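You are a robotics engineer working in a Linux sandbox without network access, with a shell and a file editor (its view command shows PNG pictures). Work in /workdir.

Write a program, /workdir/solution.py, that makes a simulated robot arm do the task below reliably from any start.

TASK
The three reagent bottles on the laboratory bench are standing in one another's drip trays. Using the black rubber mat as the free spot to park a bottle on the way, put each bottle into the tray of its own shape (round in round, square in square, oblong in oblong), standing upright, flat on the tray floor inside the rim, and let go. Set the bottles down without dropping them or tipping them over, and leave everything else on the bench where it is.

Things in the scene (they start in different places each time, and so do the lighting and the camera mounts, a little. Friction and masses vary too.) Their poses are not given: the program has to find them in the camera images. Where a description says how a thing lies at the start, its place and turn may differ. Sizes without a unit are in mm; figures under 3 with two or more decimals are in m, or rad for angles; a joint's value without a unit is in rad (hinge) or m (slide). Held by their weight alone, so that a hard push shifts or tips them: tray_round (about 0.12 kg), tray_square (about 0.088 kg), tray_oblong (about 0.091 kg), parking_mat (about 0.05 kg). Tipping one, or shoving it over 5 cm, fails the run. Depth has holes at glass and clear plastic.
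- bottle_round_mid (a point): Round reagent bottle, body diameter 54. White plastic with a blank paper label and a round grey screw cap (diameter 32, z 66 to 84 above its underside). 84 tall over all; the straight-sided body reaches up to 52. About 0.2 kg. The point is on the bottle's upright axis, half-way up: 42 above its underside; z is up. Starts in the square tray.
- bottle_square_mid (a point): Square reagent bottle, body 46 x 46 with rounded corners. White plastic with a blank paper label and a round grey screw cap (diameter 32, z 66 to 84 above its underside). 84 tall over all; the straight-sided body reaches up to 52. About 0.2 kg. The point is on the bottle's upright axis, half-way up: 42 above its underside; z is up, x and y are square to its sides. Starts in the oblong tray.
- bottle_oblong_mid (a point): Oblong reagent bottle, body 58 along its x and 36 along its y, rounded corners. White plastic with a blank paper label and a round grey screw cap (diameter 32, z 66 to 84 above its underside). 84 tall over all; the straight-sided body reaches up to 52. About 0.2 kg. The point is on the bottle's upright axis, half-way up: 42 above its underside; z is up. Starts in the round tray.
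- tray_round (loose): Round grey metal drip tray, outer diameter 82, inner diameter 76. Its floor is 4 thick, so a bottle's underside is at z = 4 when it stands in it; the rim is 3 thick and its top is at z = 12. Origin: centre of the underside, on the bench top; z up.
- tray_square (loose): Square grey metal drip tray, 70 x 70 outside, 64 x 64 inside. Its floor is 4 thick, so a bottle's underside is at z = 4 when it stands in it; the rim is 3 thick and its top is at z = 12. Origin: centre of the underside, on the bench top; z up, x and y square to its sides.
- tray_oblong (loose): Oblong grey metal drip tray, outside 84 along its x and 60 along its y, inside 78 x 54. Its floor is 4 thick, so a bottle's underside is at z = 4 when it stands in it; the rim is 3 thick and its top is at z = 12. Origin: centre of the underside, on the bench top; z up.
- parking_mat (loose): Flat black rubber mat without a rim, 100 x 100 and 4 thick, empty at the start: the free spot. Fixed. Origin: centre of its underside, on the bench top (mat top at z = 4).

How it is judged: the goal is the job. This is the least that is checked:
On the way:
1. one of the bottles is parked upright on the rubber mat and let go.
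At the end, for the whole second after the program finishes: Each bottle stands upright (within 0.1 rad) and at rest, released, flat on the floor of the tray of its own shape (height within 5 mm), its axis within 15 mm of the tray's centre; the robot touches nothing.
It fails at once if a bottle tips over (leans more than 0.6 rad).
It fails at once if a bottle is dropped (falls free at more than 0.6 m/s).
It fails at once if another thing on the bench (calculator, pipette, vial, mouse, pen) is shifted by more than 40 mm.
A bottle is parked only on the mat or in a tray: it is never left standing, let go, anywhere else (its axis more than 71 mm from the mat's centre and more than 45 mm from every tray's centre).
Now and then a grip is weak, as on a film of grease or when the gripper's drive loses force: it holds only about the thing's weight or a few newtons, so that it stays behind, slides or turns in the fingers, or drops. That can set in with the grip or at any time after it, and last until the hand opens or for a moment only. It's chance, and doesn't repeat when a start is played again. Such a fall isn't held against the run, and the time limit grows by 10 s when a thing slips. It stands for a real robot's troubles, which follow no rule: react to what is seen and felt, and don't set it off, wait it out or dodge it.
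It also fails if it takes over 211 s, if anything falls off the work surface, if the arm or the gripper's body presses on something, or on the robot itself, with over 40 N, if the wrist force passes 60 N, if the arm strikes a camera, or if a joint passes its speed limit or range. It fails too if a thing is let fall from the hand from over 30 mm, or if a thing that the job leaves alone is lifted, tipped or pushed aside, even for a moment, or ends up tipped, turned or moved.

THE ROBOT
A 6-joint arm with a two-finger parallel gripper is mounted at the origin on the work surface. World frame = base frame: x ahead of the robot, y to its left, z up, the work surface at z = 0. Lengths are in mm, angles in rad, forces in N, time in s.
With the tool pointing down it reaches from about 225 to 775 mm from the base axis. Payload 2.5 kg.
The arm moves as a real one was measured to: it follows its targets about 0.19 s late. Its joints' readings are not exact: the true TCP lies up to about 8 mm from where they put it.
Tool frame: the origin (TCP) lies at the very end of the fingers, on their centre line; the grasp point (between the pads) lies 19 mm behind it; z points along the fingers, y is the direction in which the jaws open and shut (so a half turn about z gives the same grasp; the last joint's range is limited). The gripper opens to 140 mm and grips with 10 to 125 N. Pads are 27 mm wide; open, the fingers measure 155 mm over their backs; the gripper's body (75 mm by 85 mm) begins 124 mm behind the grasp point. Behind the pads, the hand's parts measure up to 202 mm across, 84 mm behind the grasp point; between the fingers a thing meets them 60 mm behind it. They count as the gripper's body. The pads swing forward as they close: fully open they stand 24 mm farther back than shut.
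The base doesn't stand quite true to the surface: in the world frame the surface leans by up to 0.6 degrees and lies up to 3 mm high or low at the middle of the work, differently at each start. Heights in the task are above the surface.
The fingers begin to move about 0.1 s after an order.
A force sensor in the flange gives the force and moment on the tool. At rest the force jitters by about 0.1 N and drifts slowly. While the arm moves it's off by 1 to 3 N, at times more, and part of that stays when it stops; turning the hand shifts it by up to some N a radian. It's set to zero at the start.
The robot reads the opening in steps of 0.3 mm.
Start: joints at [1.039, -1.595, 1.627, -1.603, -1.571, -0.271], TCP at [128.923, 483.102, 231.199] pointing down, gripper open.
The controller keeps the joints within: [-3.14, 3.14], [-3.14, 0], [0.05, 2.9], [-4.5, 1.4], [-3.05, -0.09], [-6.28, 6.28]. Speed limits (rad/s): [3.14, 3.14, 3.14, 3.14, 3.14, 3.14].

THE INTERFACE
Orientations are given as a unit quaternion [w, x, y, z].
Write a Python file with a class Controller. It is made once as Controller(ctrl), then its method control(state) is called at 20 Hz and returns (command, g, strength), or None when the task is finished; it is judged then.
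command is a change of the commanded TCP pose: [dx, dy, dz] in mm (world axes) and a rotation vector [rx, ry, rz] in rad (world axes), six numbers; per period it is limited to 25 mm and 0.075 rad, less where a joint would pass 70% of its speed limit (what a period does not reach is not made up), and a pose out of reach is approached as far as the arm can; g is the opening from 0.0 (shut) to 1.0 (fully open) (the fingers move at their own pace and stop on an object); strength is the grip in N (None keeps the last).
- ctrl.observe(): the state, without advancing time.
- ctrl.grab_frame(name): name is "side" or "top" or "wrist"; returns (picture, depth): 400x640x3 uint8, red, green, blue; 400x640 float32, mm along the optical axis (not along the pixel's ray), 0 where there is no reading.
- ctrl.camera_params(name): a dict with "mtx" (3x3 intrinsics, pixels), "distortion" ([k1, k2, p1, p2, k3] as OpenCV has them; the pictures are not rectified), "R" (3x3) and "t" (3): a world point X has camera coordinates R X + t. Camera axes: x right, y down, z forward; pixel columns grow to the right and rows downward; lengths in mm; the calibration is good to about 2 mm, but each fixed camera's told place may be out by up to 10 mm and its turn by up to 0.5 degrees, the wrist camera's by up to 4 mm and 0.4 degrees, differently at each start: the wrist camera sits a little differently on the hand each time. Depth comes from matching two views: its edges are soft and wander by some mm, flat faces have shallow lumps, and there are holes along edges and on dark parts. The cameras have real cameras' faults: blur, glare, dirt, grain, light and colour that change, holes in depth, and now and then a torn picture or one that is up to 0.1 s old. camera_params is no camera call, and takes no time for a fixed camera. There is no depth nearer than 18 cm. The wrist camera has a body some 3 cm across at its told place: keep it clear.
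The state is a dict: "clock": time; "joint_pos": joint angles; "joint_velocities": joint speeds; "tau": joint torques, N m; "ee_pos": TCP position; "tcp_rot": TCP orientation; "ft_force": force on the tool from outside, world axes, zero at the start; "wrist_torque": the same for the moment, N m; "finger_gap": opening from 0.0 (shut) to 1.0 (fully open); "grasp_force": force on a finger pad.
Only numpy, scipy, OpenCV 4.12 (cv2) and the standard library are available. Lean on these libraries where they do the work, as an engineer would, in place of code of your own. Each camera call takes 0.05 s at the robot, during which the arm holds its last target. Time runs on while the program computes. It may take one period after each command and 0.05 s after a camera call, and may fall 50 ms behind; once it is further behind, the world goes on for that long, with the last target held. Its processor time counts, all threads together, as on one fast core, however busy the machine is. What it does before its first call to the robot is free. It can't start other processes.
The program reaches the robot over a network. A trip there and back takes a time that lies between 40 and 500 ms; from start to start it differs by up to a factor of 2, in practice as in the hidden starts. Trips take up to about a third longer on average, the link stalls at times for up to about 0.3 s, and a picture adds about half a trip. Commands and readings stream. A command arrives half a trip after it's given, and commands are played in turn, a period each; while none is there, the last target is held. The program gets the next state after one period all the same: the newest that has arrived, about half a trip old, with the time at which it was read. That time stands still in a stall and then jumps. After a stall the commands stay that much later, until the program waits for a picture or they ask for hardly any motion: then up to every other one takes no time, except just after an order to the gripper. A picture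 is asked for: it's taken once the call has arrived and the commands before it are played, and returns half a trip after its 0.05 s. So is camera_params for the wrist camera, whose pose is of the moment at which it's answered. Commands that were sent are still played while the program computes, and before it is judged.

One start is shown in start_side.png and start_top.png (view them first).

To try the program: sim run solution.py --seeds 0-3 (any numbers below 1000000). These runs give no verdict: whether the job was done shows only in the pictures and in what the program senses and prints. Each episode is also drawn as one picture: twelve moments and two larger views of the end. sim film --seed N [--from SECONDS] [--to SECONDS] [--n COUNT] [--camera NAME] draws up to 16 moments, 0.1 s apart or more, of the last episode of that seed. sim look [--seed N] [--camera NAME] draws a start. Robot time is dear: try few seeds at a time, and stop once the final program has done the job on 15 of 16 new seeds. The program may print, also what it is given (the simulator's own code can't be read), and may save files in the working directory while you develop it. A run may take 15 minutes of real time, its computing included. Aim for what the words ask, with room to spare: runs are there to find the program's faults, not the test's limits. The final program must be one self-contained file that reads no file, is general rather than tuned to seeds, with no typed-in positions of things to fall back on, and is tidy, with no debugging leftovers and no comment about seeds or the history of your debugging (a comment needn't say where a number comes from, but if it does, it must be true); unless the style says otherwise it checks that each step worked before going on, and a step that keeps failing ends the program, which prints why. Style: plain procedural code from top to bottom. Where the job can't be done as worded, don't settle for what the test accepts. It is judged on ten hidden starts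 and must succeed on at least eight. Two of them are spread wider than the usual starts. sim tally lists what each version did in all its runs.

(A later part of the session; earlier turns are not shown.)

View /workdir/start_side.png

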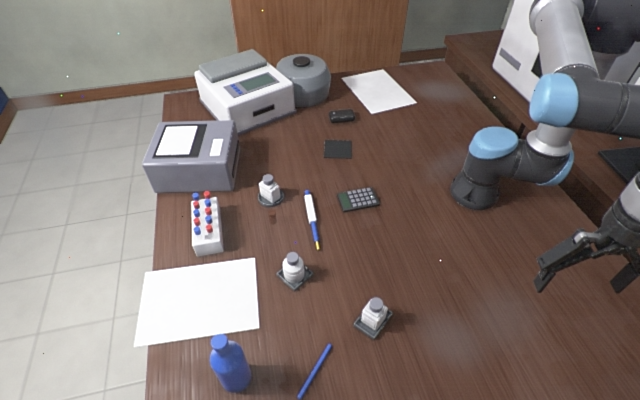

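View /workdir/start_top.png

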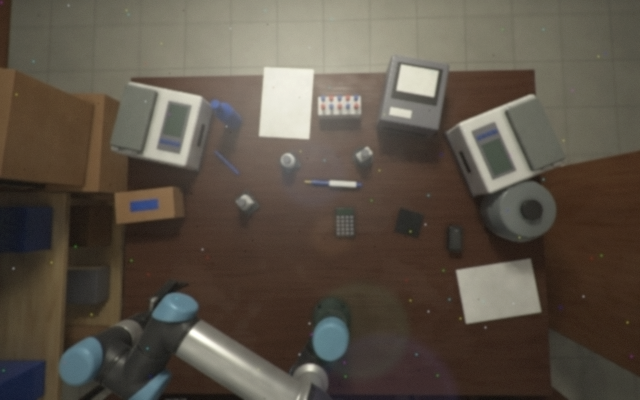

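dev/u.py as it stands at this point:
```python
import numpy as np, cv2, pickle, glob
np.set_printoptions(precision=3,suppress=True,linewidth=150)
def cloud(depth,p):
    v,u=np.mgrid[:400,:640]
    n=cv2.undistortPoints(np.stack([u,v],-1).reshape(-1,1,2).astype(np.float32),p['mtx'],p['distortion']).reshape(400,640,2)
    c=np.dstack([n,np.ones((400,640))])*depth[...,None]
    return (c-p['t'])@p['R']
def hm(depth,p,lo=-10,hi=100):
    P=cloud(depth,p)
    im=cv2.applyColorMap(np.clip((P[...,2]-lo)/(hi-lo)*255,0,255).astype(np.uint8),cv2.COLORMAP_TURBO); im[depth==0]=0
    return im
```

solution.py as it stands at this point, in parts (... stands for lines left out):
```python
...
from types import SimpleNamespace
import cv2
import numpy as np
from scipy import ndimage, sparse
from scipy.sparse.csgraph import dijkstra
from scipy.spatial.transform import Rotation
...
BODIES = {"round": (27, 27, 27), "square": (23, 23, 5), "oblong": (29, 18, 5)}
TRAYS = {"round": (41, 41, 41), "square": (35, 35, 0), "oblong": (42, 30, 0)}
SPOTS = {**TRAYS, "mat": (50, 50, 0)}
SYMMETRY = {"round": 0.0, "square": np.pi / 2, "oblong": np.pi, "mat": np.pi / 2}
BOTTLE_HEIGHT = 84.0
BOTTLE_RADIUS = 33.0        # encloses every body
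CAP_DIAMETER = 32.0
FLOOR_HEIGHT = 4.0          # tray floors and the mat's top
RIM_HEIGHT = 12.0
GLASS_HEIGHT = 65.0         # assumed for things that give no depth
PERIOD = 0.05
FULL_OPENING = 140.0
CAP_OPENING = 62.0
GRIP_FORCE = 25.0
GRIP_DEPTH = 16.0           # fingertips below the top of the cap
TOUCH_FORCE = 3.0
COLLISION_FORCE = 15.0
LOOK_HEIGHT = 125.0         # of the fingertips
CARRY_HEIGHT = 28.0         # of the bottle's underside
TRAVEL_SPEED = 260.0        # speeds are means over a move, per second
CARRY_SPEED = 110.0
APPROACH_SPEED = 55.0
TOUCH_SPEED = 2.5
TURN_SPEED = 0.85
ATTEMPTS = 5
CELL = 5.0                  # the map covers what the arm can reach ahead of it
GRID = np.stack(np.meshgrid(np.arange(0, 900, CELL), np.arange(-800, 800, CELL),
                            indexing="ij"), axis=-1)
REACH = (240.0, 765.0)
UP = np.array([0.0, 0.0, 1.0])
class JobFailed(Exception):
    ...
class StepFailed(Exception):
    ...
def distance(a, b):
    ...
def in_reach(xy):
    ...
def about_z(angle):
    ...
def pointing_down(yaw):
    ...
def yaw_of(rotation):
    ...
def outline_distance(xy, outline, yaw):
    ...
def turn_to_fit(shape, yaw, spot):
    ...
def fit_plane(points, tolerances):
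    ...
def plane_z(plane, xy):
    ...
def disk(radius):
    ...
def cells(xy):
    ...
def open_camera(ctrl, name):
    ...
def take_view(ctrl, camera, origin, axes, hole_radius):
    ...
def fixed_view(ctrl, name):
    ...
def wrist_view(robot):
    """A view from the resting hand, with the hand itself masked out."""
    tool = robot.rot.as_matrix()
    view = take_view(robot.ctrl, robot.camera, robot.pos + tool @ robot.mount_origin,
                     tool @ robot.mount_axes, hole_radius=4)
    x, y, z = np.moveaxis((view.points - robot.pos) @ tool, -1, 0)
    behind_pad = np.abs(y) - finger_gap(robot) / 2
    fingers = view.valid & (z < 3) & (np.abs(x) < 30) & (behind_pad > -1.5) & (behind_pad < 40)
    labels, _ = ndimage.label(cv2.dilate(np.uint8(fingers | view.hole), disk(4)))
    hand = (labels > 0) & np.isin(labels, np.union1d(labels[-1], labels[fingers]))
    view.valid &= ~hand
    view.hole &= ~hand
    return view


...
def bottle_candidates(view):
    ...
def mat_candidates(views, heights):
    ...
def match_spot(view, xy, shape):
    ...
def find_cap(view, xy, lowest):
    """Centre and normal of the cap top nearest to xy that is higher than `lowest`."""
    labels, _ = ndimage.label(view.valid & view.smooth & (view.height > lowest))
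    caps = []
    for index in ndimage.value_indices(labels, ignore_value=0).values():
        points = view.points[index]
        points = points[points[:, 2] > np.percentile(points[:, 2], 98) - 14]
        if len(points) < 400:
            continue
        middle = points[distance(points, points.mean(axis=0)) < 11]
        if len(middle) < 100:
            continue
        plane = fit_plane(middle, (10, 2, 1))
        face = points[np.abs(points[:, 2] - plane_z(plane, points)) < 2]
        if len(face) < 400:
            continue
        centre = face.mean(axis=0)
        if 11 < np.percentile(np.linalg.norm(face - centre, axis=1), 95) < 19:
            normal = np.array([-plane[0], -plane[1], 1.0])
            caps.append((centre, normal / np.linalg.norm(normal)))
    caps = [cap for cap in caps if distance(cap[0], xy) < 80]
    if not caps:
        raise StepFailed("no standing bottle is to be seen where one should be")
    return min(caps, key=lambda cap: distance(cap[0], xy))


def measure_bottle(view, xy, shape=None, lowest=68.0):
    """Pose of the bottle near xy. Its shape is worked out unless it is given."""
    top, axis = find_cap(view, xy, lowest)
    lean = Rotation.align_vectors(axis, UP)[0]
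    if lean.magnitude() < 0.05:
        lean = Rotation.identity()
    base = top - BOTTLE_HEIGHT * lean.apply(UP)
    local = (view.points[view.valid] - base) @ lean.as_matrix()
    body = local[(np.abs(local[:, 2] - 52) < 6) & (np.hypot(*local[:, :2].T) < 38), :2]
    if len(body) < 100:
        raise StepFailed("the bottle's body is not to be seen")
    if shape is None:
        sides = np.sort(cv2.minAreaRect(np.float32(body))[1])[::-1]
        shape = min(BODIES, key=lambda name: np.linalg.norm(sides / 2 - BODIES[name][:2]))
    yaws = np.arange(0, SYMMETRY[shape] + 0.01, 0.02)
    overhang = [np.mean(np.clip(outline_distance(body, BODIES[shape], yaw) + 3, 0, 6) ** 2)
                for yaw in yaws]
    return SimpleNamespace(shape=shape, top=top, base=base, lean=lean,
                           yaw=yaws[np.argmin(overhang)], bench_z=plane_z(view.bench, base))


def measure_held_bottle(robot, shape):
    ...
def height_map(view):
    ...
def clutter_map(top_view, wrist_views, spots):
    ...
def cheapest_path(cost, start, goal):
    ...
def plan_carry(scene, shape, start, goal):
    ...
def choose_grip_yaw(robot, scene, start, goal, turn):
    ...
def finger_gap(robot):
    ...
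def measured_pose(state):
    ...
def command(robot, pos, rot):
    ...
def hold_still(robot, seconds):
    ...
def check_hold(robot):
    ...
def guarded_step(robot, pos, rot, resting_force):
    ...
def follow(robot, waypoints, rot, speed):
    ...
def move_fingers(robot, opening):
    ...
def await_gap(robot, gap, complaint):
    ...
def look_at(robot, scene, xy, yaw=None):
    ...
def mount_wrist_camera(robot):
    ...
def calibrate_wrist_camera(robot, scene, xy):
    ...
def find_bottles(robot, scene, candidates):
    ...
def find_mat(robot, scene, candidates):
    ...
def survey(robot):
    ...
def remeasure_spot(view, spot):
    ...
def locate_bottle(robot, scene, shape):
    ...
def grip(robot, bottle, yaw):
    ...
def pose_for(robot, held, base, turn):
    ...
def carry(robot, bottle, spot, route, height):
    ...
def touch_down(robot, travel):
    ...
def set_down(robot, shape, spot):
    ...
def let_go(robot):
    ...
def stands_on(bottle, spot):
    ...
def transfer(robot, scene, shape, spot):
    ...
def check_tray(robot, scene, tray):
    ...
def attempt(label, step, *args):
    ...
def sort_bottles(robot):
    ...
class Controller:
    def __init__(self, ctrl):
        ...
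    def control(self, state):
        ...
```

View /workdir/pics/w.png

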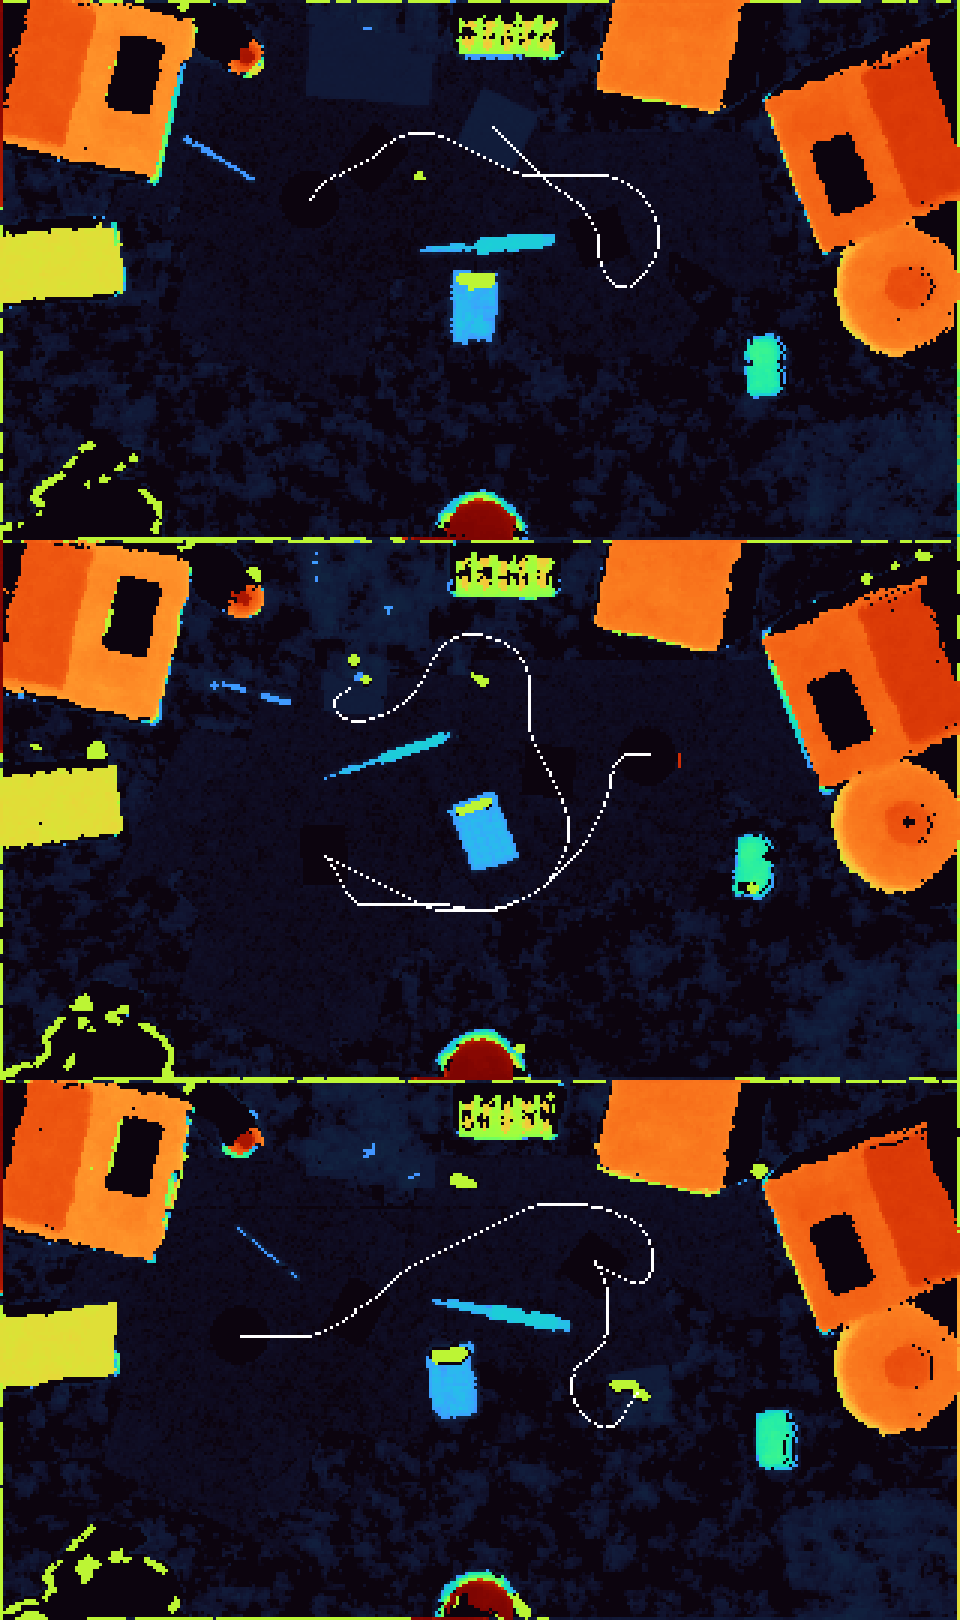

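```bash
cd /workdir; python3 - <<'E'
s=open('solution.py').read()
s=s.replace("""    behind_pad = np.abs(y) - finger_gap(robot) / 2
    fingers = view.valid & (z < 3) & (np.abs(x) < 30) & (behind_pad > -1.5) & (behind_pad < 40)
""","""    outward = np.abs(y) - 0.44 * finger_gap(robot)
    fingers = view.valid & (z < 3) & (np.abs(x) < 30) & (outward > 0) & (outward < 45)
""")
s=s.replace("points.mean(axis=0)) < 11]","points.mean(axis=0)) < 13.5]")
s=s.replace("if lean.magnitude() < 0.05:","if lean.magnitude() < 0.06:")
open('solution.py','w').write(s)
E
cat > dev/hook.py <<'E'

import pickle
np.set_printoptions(precision=2,suppress=True,linewidth=170)
_R={'fr':[],'log':[]}
def _t(): return '%6.1f'%_R['r'].state['clock']
class _C:
    def __init__(s,c): s.c=c
    def observe(s): return s.c.observe()
    def camera_params(s,n):
        p=s.c.camera_params(n); _R[n]=p; return p
    def grab_frame(s,n):
        im,d=s.c.grab_frame(n); r=_R['r']
        _R['fr'].append(dict(n=n,im=im,d=d,st=r.state,pos=r.pos,rot=r.rot.as_matrix(),mo=r.mount_origin.copy(),ma=r.mount_axes,hold=r.holding)); return im,d
_mb=measure_bottle
def measure_bottle(*a,**k):
    b=_mb(*a,**k); r=_R['r']
    print(_t(),'#%d'%(len(_R['fr'])-1),'HELD' if r.holding else 'bottle',b.shape,b.base[:2],'h %.1f yaw %.2f lean %.2f'%(b.base[2]-b.bench_z,b.yaw,b.lean.magnitude()),r.rot.inv().apply(b.top-r.pos) if r.holding else ''); return b
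_rs=remeasure_spot
def remeasure_spot(v,s):
    _rs(v,s); print(_t(),'   spot',s.shape,s.xy,'yaw %.2f score %.2f'%(s.yaw,s.score))
_pc=plan_carry
def plan_carry(*a):
    ro,h=_pc(*a); _R['clutter']=a[0].clutter; _R.setdefault('routes',[]).append(ro); print(_t(),'   route %.0f h %.0f'%(np.linalg.norm(np.diff(ro,axis=0),axis=1).sum(),h)); return ro,h
_td=touch_down
def touch_down(r,*a):
    z=r.pos[2]; yield from _td(r,*a); print(_t(),'   touch after %.1f'%(z-r.pos[2]))
_K=Controller
class Controller(_K):
    def __init__(s,c):
        _K.__init__(s,_C(c)); _R['r']=s.robot
    def control(s,st):
        o=_K.control(s,st); r=s.robot
        _R['log'].append(np.r_[st['clock'],r.pos,st['ee_pos'],st['ft_force'],st['finger_gap']*140,st['grasp_force'],r.opening,r.holding])
        if o is None:
            k=int(abs(_R['top']['t'][0])*1000); print('id',k); _R.pop('r')
            pickle.dump(_R,open('/workdir/data/r_%d.pkl'%k,'wb'))
        return o
E
cat solution.py dev/hook.py > dev/logged.py; time sim run dev/logged.py --seeds 0-1
```

```text
seed 0: ran (109.39 s, 2.01 s of it while the program computed)
  peaks (forces smoothed over 0.04 s; joint_speed as a share of its limit): {'wrist_N': 11.16, 'joint_speed': 0.46}
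  printed:
       4.1 #2 bottle oblong [563.6  275.15] h 3.9 yaw 1.34 lean 0.00 
       6.7 #3 bottle oblong [560.96 277.31] h 3.8 yaw 1.36 lean 0.00 
       7.6 #4 bottle round [563.79 277.58] h 3.8 yaw 0.00 lean 0.00 
       9.8 #5 bottle square [638.34 176.21] h 3.7 yaw 0.90 lean 0.00 
      12.8 #6 bottle round [ 506.08 -199.59] h 3.7 yaw 0.00 lean 0.00 
      15.9 #7 bottle oblong [563.67 277.98] h 3.8 yaw 1.32 lean 0.00 
      21.1 #9 bottle square [638.29 176.01] h 3.8 yaw 0.90 lean 0.00 
      21.1    route 221 h 28
      26.1 #10 HELD square [638.18 175.8 ] h 27.7 yaw 0.90 lean 0.00 [ -0.06   0.23 -15.87]
      29.4 #11 HELD square [683.16 -31.05] h 27.7 yaw 0.88 lean 0.00 [  0.11   0.24 -15.84]
      33.6    touch after 2.6
      36.7 #12 bottle square [683.14 -31.03] h 3.8 yaw 0.88 lean 0.00 
      36.7    spot mat [683. -31.] yaw 1.11 score 0.91
      38.9    spot oblong [635.34 177.21] yaw 2.43 score 0.69
      41.0 #14 bottle oblong [563.6  277.74] h 3.9 yaw 1.34 lean 0.00 
      41.0    route 125 h 28
      45.8 #15 HELD oblong [563.49 277.55] h 27.5 yaw 1.34 lean 0.00 [ -0.06   0.21 -15.82]
    placing the oblong bottle: the bottle slipped out of the fingers
      49.4 #16 bottle oblong [559.98 274.23] h 3.9 yaw 1.32 lean 0.00 
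      49.4    route 124 h 28
      54.1 #17 HELD oblong [560.1  274.03] h 25.4 yaw 1.32 lean 0.00 [  0.16   0.16 -13.69]
      56.5 #18 HELD oblong [635.42 177.24] h 27.7 yaw 2.42 lean 0.00 [  0.23   0.21 -13.69]
      60.5    touch after 2.6
      63.7 #19 bottle oblong [635.54 177.38] h 3.8 yaw 2.46 lean 0.00 
      63.7    spot oblong [635.34 175.21] yaw 2.43 score 0.53
    The oblong bottle stands in its tray, 2.2 mm from the centre.
      65.8    spot round [560.67 274.98] yaw 0.00 score 0.67
      68.7 #21 bottle round [ 506.14 -199.2 ] h 3.7 yaw 0.00 lean 0.00 
      68.7    route 526 h 28
      73.5 #22 HELD round [ 506.71 -199.07] h 27.5 yaw 0.00 lean 0.00 [  0.53   0.23 -15.77]
      79.3 #23 HELD round [560.63 275.14] h 27.7 yaw 0.00 lean 0.00 [  0.59   0.08 -15.78]
      83.6    touch after 2.7
      86.7 #24 bottle round [560.7  274.84] h 3.7 yaw 0.00 lean 0.00 
      86.7    spot round [560.67 275.98] yaw 0.00 score 0.48
    The round bottle stands in its tray, 1.1 mm from the centre.
      89.6    spot square [ 503.08 -200.59] yaw 0.33 score 0.71
      91.9 #26 bottle square [683.12 -30.53] h 3.8 yaw 0.90 lean 0.00 
      91.9    route 250 h 28
      96.8 #27 HELD square [683.39 -30.5 ] h 27.6 yaw 0.88 lean 0.00 [  0.24   0.13 -15.86]
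     100.1 #28 HELD square [ 502.95 -200.73] h 27.9 yaw 0.36 lean 0.00 [  0.1    0.26 -15.9 ]
     104.3    touch after 2.7
     107.4 #29 bottle square [ 503.62 -200.66] h 3.7 yaw 0.30 lean 0.00 
     107.4    spot square [ 503.08 -200.59] yaw 0.33 score 0.52
    The square bottle stands in its tray, 0.5 mm from the centre.
    id 10843
seed 1: ran (111.36 s, 1.67 s of it while the program computed)
  peaks (forces smoothed over 0.04 s; joint_speed as a share of its limit): {'wrist_N': 16.28, 'joint_speed': 0.41}
  printed:
       3.9 #2 bottle square [367.27 254.22] h 3.6 yaw 0.10 lean 0.00 
       6.6 #3 bottle square [369.11 257.31] h 3.5 yaw 0.12 lean 0.00 
       7.6 #4 bottle square [369.77 254.48] h 3.6 yaw 0.10 lean 0.00 
      10.7 #5 bottle round [ 516.29 -116.48] h 3.4 yaw 0.00 lean 0.00 
      13.2 #6 bottle oblong [ 540.33 -284.93] h 3.6 yaw 3.10 lean 0.00 
      19.3 #8 bottle square [370.22 253.81] h 3.5 yaw 0.10 lean 0.00 
      19.3    route 346 h 28
      24.3 #9 HELD square [370.19 253.72] h 27.5 yaw 0.12 lean 0.00 [ -0.02   0.1  -15.54]
      28.8 #10 HELD square [656.19 204.03] h 27.7 yaw 0.10 lean 0.00 [  0.17   0.06 -15.41]
      33.5    touch after 3.3
      36.8 #11 bottle square [655.66 203.58] h 3.5 yaw 0.10 lean 0.00 
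      36.8    spot mat [655. 204.] yaw 1.50 score 0.90
      39.4    spot oblong [367.77 254.48] yaw 0.06 score 0.68
      43.0 #13 bottle oblong [ 540.33 -285.66] h 3.6 yaw 3.10 lean 0.00 
      43.0    route 679 h 28
      48.2 #14 HELD oblong [ 540.42 -285.76] h 27.6 yaw 3.12 lean 0.00 [  0.1    0.09 -15.64]
      55.5 #15 HELD oblong [367.81 254.52] h 28.0 yaw 0.06 lean 0.00 [  0.14   0.05 -15.62]
      60.2    touch after 3.1
      63.5 #16 bottle oblong [367.79 254.34] h 3.5 yaw 0.04 lean 0.00 
      63.5    spot oblong [367.77 254.48] yaw 0.03 score 0.59
    The oblong bottle stands in its tray, 0.1 mm from the centre.
      67.1    spot round [ 538.33 -283.93] yaw 0.00 score 0.63
      69.3 #18 bottle round [ 516.06 -116.85] h 3.5 yaw 0.00 lean 0.00 
      69.3    route 172 h 28
      74.6 #19 HELD round [ 516.62 -116.92] h 27.4 yaw 0.00 lean 0.00 [  0.56   0.09 -15.52]
      77.5 #20 HELD round [ 538.41 -284.  ] h 27.8 yaw 0.00 lean 0.00 [  0.64   0.16 -15.48]
      82.2    touch after 3.3
      85.5 #21 bottle round [ 538.02 -284.24] h 3.4 yaw 0.00 lean 0.00 
      85.5    spot round [ 537.33 -283.93] yaw 0.00 score 0.46
    The round bottle stands in its tray, 0.8 mm from the centre.
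      87.8    spot square [ 513.29 -120.48] yaw 1.44 score 0.68
      90.5 #23 bottle square [655.75 203.76] h 3.5 yaw 0.10 lean 0.00 
      90.5    route 503 h 28
      95.7 #24 HELD square [655.98 203.66] h 27.5 yaw 0.12 lean 0.00 [  0.23   0.1  -15.66]
     101.4 #25 HELD square [ 513.24 -120.39] h 28.0 yaw 1.42 lean 0.00 [  0.17   0.02 -15.73]
     106.0    touch after 3.1
     109.3 #26 bottle square [ 513.06 -120.53] h 3.5 yaw 1.44 lean 0.00 
     109.3    spot square [ 513.29 -119.48] yaw 1.44 score 0.54
    The square bottle stands in its tray, 1.1 mm from the centre.
    id 11774
seed 0 drawn, picture: /workdir/pics/film_7_0.png
seed 1 drawn, picture: /workdir/pics/film_7_1.png
2 run

real	1m36.170s
user	0m0.023s
sys	0m0.009s
```

View /workdir/pics/film_7_0.png

```bash
cd /workdir; cat > dev/lg.py <<'E'
import sys
from u import *
R=pickle.load(open('data/r_%s.pkl'%sys.argv[1],'rb')); L=np.array(R['log'])
np.set_printoptions(precision=2,threshold=100000,linewidth=170)
print(L[(L[:,0]>float(sys.argv[2]))&(L[:,0]<float(sys.argv[3]))][::int(sys.argv[4])])
E
python3 dev/lg.py 10843 43.5 47.5 2; python3 dev/lg.py 10843 52 54.5 2; python3 dev/lg.py 11774 81.2 83.2 1
cat > dev/rp.py <<'E'
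import sys; sys.path.insert(0,'.')
from u import *
import solution as S
from types import SimpleNamespace as NS
def load(k): return pickle.load(open('data/r_%s.pkl'%k,'rb'))
def view(R,k):
    f=R['fr'][k]; c=NS(grab_frame=lambda n:(f['im'],f['d']),camera_params=lambda n:R[n])
    if f['n']!='wrist': return S.fixed_view(c,f['n']),None
    if 'cam' not in R: R['cam']=S.open_camera(c,'wrist')
    r=NS(ctrl=c,state=f['st'],pos=f['pos'],rot=S.Rotation.from_matrix(f['rot']),mount_origin=f['mo'],mount_axes=f['ma'],camera=R['cam'],holding=f['hold'])
    return S.wrist_view(r),r
E
cat > dev/v3.py <<'E'
from rp import *
R=load(sys.argv[1]); rows=[]
for k in map(int,sys.argv[2:]):
    v,r=view(R,k); h=cv2.applyColorMap(np.uint8(np.clip((v.height+5)/125*255,0,255)),cv2.COLORMAP_TURBO); h[~v.valid]=0; h[v.hole]=255
    rows.append(np.hstack([v.picture[...,::-1],h]))
cv2.imwrite('pics/w.png',np.vstack(rows))
E
python3 dev/v3.py 10843 4 18 8
```

View /workdir/pics/w.png

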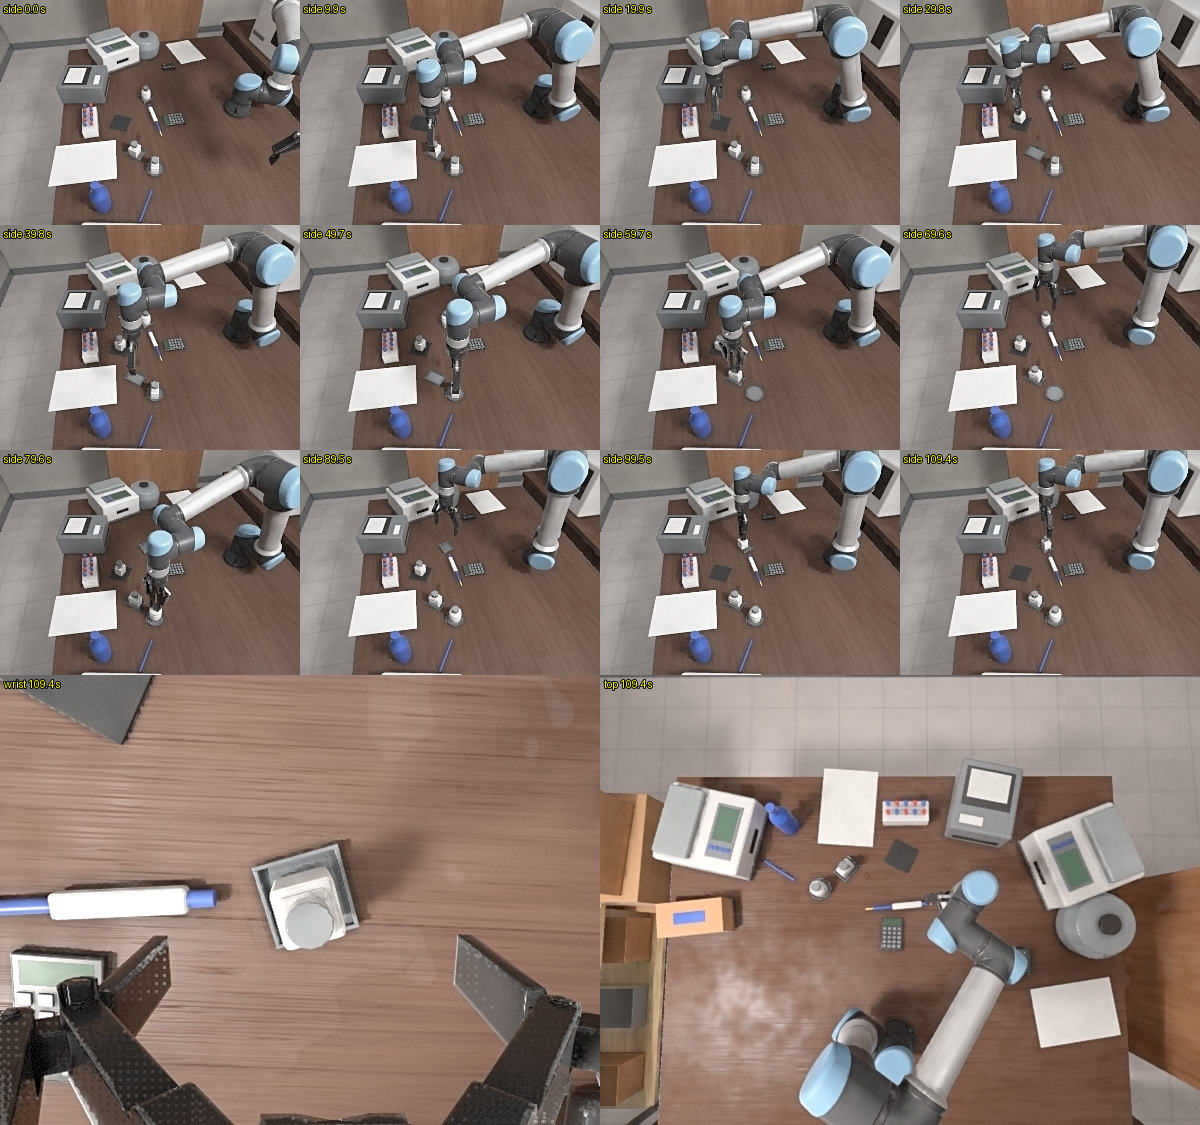

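```text
[[ 43.53 563.6  277.74  73.34 563.53 277.71  74.83   3.74  -6.01  -0.07  62.07   0.    62.     0.  ]
 [ 43.65 563.6  277.74  73.34 563.57 277.73  73.77   3.61  -5.72   0.04  62.07   0.    59.3    0.  ]
 [ 43.73 563.6  277.74  73.34 563.59 277.74  73.52   3.43  -5.41   0.42  62.07   0.    53.75   0.  ]
 [ 43.83 563.6  277.74  73.34 563.59 277.74  73.4    3.84  -5.47   0.55  62.07   0.    48.2    0.  ]
 [ 43.88 563.6  277.74  73.34 563.6  277.74  73.37   3.78  -6.09   0.13  62.07   0.    42.65   0.  ]
 [ 44.02 563.6  277.74  73.34 563.6  277.74  73.35   3.54  -6.3    0.34  62.07   0.    37.1    0.  ]
 [ 44.13 563.6  277.74  73.34 563.6  277.74  73.33   3.73  -6.28   0.19  56.55   0.    31.55   0.  ]
 [ 44.23 563.6  277.74  73.34 563.6  277.74  73.34   4.07  -6.06   0.29  52.97   0.    26.     0.  ]
 [ 44.32 563.6  277.74  73.34 563.6  277.74  73.34   3.68  -6.03   0.07  48.42   0.     0.     0.  ]
 [ 44.44 563.6  277.74  73.34 563.6  277.74  73.34   3.75  -5.76  -0.15  40.62   0.     0.     0.  ]
 [ 44.54 563.6  277.74  73.34 563.6  277.74  73.34   3.68  -6.16  -0.13  34.77   0.     0.     0.  ]
 [ 44.63 563.6  277.74  73.34 563.65 277.73  73.41   2.67  -7.58   6.74  30.22  21.65   0.     0.  ]
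 [ 44.75 563.6  277.74  76.16 563.71 277.75  73.52   2.94  -6.03   2.16  30.22  24.65   0.     1.  ]
 [ 44.86 563.6  277.74  83.3  563.71 277.76  73.53   3.38  -6.31   2.41  30.22  24.65   0.     1.  ]
 [ 44.94 563.6  277.74  91.43 563.71 277.75  73.53   3.4   -6.12   2.23  30.22  24.65   0.     1.  ]
 [ 45.02 563.6  277.74  96.73 563.71 277.75  73.53   3.59  -6.27   2.01  30.22  24.65   0.     1.  ]
 [ 45.15 563.6  277.74  97.46 563.55 277.72  73.65   3.42  -6.25  -3.12  30.22  24.53   0.     1.  ]
 [ 45.25 563.6  277.74  97.46 563.29 277.66  75.68   3.91  -5.75  -3.88  30.22  24.54   0.     1.  ]
 [ 45.34 563.6  277.74  97.46 563.33 277.67  80.47   3.87  -5.32  -3.8   30.22  24.54   0.     1.  ]
 [ 45.42 563.6  277.74  97.46 563.42 277.7   85.53   4.15  -6.34  -3.88  30.22  24.54   0.     1.  ]
 [ 45.55 563.6  277.74  97.46 563.56 277.74  93.17   3.76  -6.63  -2.74  30.22  24.55   0.     1.  ]
 [ 45.56 563.6  277.74  97.46 563.57 277.74  93.49   3.62  -6.8   -2.36  30.22  24.55   0.     1.  ]
 [ 45.75 563.6  277.74  97.46 563.47 277.71  96.68   3.87  -5.53  -2.94  30.22  24.54   0.     1.  ]
 [ 45.84 563.58 277.78  97.64 563.45 277.7   96.99   3.7   -5.84  -2.62  30.22  24.54   0.     1.  ]
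 [ 46.38 564.28 276.62  97.63 563.5  277.72  97.27   4.67  -5.64  -0.08  25.67   0.    28.47   0.  ]
 [ 46.44 564.28 276.62  97.63 563.6  277.74  97.43   3.64  -5.71  -0.41   1.62   0.    34.06   0.  ]
 [ 46.58 564.28 276.62  97.63 563.6  277.74  97.45   3.87  -5.66  -0.52   0.     0.    39.65   0.  ]
 [ 46.67 564.28 276.62  97.63 563.66 277.63  97.52   3.46  -5.47  -1.     0.     0.    45.23   0.  ]
 [ 46.75 564.28 276.62  97.63 563.93 277.21  97.58   4.03  -5.89  -0.79   3.9    0.    50.82   0.  ]
 [ 46.88 564.28 276.62  97.63 564.18 276.77  97.61   4.41  -5.5   -0.38  33.47   0.    56.41   0.  ]
 [ 46.97 564.28 276.62  97.63 564.24 276.68  97.62   4.17  -5.57  -0.45  39.     0.    62.     0.  ]
 [ 47.08 564.28 276.62  97.63 564.26 276.64  97.62   4.19  -5.52  -0.51  45.17   0.    62.     0.  ]
 [ 47.17 564.28 276.62  97.63 564.27 276.62  97.62   4.3   -5.53   0.01  50.37   0.    62.     0.  ]
 [ 47.27 564.28 276.62  97.63 564.27 276.62  97.62   4.22  -5.24  -0.3   56.22   0.    62.     0.  ]
 [ 47.38 564.28 276.62  97.63 564.28 276.62  97.63   3.97  -5.14  -0.26  61.75   0.    62.     0.  ]
 [ 47.48 564.28 276.62  97.63 564.28 276.62  97.63   3.79  -5.42  -0.22  62.07   0.    62.     0.  ]]
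[[ 52.01 559.98 274.23  73.3  559.95 274.22  73.55   4.09  -6.55  -0.25  62.07   0.    56.52   0.  ]
 [ 52.12 559.98 274.23  73.3  559.97 274.23  73.37   3.45  -6.6   -0.87  62.07   0.    50.97   0.  ]
 [ 52.2  559.98 274.23  73.3  559.97 274.23  73.33   3.6   -6.43  -1.13  62.07   0.    45.42   0.  ]
 [ 52.3  559.98 274.23  73.3  559.97 274.23  73.31   3.67  -6.88  -0.8   62.07   0.    39.88   0.  ]
 [ 52.4  559.98 274.23  73.3  559.98 274.23  73.3    3.7   -6.38  -0.87  56.87   0.    34.33   0.  ]
 [ 52.5  559.98 274.23  73.3  559.97 274.23  73.29   3.77  -6.51  -1.23  51.35   0.    28.77   0.  ]
 [ 52.58 559.98 274.23  73.3  559.97 274.23  73.29   3.62  -6.42  -0.91  47.45   0.     0.     0.  ]
 [ 52.71 559.98 274.23  73.3  559.97 274.23  73.29   3.83  -6.68  -1.07  39.97   0.     0.     0.  ]
 [ 52.81 559.98 274.23  73.3  559.97 274.23  73.29   3.68  -6.58  -0.92  34.45   0.     0.     0.  ]
 [ 52.91 559.98 274.23  73.3  560.07 274.25  73.45   2.89  -7.51   1.08  30.22  24.58   0.     0.  ]
 [ 52.98 559.98 274.23  76.12 560.09 274.26  73.5    3.46  -6.94   1.32  30.22  24.58   0.     1.  ]
 [ 53.09 559.98 274.23  83.27 560.08 274.26  73.47   3.55  -6.28   0.53  30.22  24.89   0.     1.  ]
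 [ 53.18 559.98 274.23  91.4  560.08 274.26  73.47   3.4   -5.88   0.89  30.22  24.89   0.     1.  ]
 [ 53.29 559.98 274.23  96.7  560.08 274.26  73.47   3.71  -6.38   0.5   30.22  24.9    0.     1.  ]
 [ 53.4  559.98 274.23  97.43 559.83 274.19  73.94   3.68  -6.36  -3.05  30.22  24.42   0.     1.  ]
 [ 53.5  559.98 274.23  97.43 559.72 274.17  76.99   3.29  -6.13  -3.92  29.9   25.16   0.     1.  ]
 [ 53.61 559.98 274.23  97.43 559.75 274.18  83.29   3.81  -5.69  -3.91  29.9   25.2    0.     1.  ]
 [ 53.7  559.98 274.23  97.43 559.87 274.2   89.36   4.25  -6.35  -3.37  29.9   25.2    0.     1.  ]
 [ 53.77 559.98 274.23  97.43 559.94 274.23  92.82   2.93  -5.82  -2.41  29.9   25.2    0.     1.  ]
 [ 53.88 559.98 274.23  97.43 559.9  274.22  95.72   3.55  -6.31  -2.61  29.9   25.2    0.     1.  ]
 [ 53.98 559.98 274.23  97.43 559.84 274.2   96.7    3.88  -6.19  -2.68  29.9   25.2    0.     1.  ]
 [ 54.09 559.94 274.22  97.85 559.83 274.19  97.02   4.55  -6.12  -2.78  29.9   25.2    0.     1.  ]]
[[  81.23  537.68 -283.79   70.29  537.54 -283.68   71.52   -4.5     0.22   -1.41   30.22   24.54    0.      1.  ]
 [  81.3   537.68 -283.79   70.16  537.54 -283.68   71.35   -4.11   -0.29   -1.36   30.22   24.54    0.      1.  ]
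 [  81.35  537.68 -283.79   70.04  537.54 -283.68   71.22   -4.42    0.13   -1.52   30.22   24.54    0.      1.  ]
 [  81.4   537.68 -283.79   69.91  537.54 -283.67   71.1    -4.07    0.37   -1.35   30.22   24.54    0.      1.  ]
 [  81.44  537.68 -283.79   69.79  537.54 -283.68   71.     -4.2     0.13   -1.85   30.22   24.54    0.      1.  ]
 [  81.49  537.68 -283.79   69.66  537.54 -283.68   70.87   -4.46    0.54   -1.35   30.22   24.54    0.      1.  ]
 [  81.55  537.68 -283.79   69.54  537.54 -283.68   70.72   -4.49    0.22   -1.32   30.22   24.54    0.      1.  ]
 [  81.6   537.68 -283.79   69.41  537.54 -283.68   70.6    -4.25    0.85   -1.76   30.22   24.54    0.      1.  ]
 [  81.66  537.68 -283.79   69.29  537.54 -283.68   70.45   -4.41    0.76   -1.68   30.22   24.54    0.      1.  ]
 [  81.7   537.68 -283.79   69.16  537.54 -283.68   70.35   -4.29    1.26   -1.36   30.22   24.54    0.      1.  ]
 [  81.73  537.68 -283.79   69.04  537.54 -283.68   70.27   -4.45    0.65   -1.81   30.22   24.54    0.      1.  ]
 [  81.79  537.68 -283.79   68.91  537.54 -283.67   70.12   -3.81    1.05   -1.68   30.22   24.54    0.      1.  ]
 [  81.84  537.68 -283.79   68.79  537.54 -283.68   70.     -4.03    0.89   -1.37   30.22   24.54    0.      1.  ]
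 [  81.91  537.68 -283.79   68.66  537.54 -283.68   69.83   -4.72    0.68   -1.64   30.22   24.54    0.      1.  ]
 [  81.95  537.68 -283.79   68.54  537.54 -283.68   69.72   -4.36    0.74   -1.73   30.22   24.54    0.      1.  ]
 [  81.97  537.68 -283.79   68.41  537.55 -283.68   69.68   -4.63    1.01   -0.14   30.22   24.65    0.      1.  ]
 [  82.03  537.68 -283.79   68.29  537.61 -283.69   69.66   -4.86    1.44    1.23   30.22   24.76    0.      1.  ]
 [  82.1   537.68 -283.79   69.62  537.66 -283.74   69.62   -4.95    1.58    2.89   30.22   24.85    0.      1.  ]
 [  82.15  537.68 -283.79   69.62  537.7  -283.76   69.59   -5.41    1.54    4.24   30.22   24.95   33.11    0.  ]
 [  82.2   537.68 -283.79   69.62  537.74 -283.79   69.57   -5.98    1.99    5.68   30.22   25.06   36.      0.  ]
 [  82.21  537.68 -283.79   69.62  537.74 -283.79   69.56   -5.81    2.      5.93   30.22   25.08   38.89    0.  ]
 [  82.26  537.68 -283.79   69.62  537.78 -283.82   69.54   -6.07    2.04    7.11   30.22   25.19   41.78    0.  ]
 [  82.34  537.68 -283.79   69.62  537.84 -283.87   69.51   -6.86    2.56    9.09   30.22   25.35   44.67    0.  ]
 [  82.41  537.68 -283.79   69.62  537.89 -283.9    69.47   -7.05    2.64   10.38   30.22   25.48   47.56    0.  ]
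 [  82.46  537.68 -283.79   69.62  537.93 -283.93   69.45   -7.12    3.08   11.52   30.22   25.57   50.45    0.  ]
 [  82.47  537.68 -283.79   69.62  537.93 -283.93   69.44   -7.34    2.83   11.82   30.22   25.59   53.33    0.  ]
 [  82.52  537.68 -283.79   69.62  537.96 -283.95   69.45   -6.97    2.59   11.52   30.22   25.57   56.22    0.  ]
 [  82.57  537.68 -283.79   69.62  537.89 -283.91   69.52   -6.7     1.97    6.96   30.22   25.21   59.11    0.  ]
 [  82.62  537.68 -283.79   69.62  537.78 -283.84   69.46   -4.82    0.25    0.23   32.5     0.     62.      0.  ]
 [  82.62  537.68 -283.79   69.62  537.78 -283.84   69.46   -4.82    0.25    0.23   32.5     0.     62.      0.  ]
 [  82.62  537.68 -283.79   69.62  537.78 -283.84   69.46   -4.82    0.25    0.23   32.5     0.     62.      0.  ]
 [  82.79  537.68 -283.79   69.62  537.69 -283.8    69.53   -4.47    0.62    0.7    41.6     0.     62.      0.  ]
 [  82.83  537.68 -283.79   69.62  537.68 -283.79   69.56   -4.64    0.6     0.79   44.52    0.     62.      0.  ]
 [  82.89  537.68 -283.79   69.62  537.68 -283.8    69.59   -4.46    0.63    0.86   47.45    0.     62.      0.  ]
 [  82.94  537.68 -283.79   69.62  537.68 -283.79   69.6    -4.19    0.74    0.36   50.37    0.     62.      0.  ]
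 [  83.    537.68 -283.79   69.62  537.68 -283.79   69.61   -4.17    0.56    0.64   50.37    0.     62.      0.  ]
 [  83.05  537.68 -283.79   69.62  537.68 -283.79   69.61   -4.14    0.6     0.35   51.35    0.     62.      0.  ]
 [  83.08  537.68 -283.79   69.62  537.67 -283.79   69.61   -4.4     0.64    0.5    53.3     0.     62.      0.  ]
 [  83.13  537.68 -283.79   69.62  537.67 -283.79   69.61   -4.15    0.69    0.91   55.9     0.     62.      0.  ]]
```

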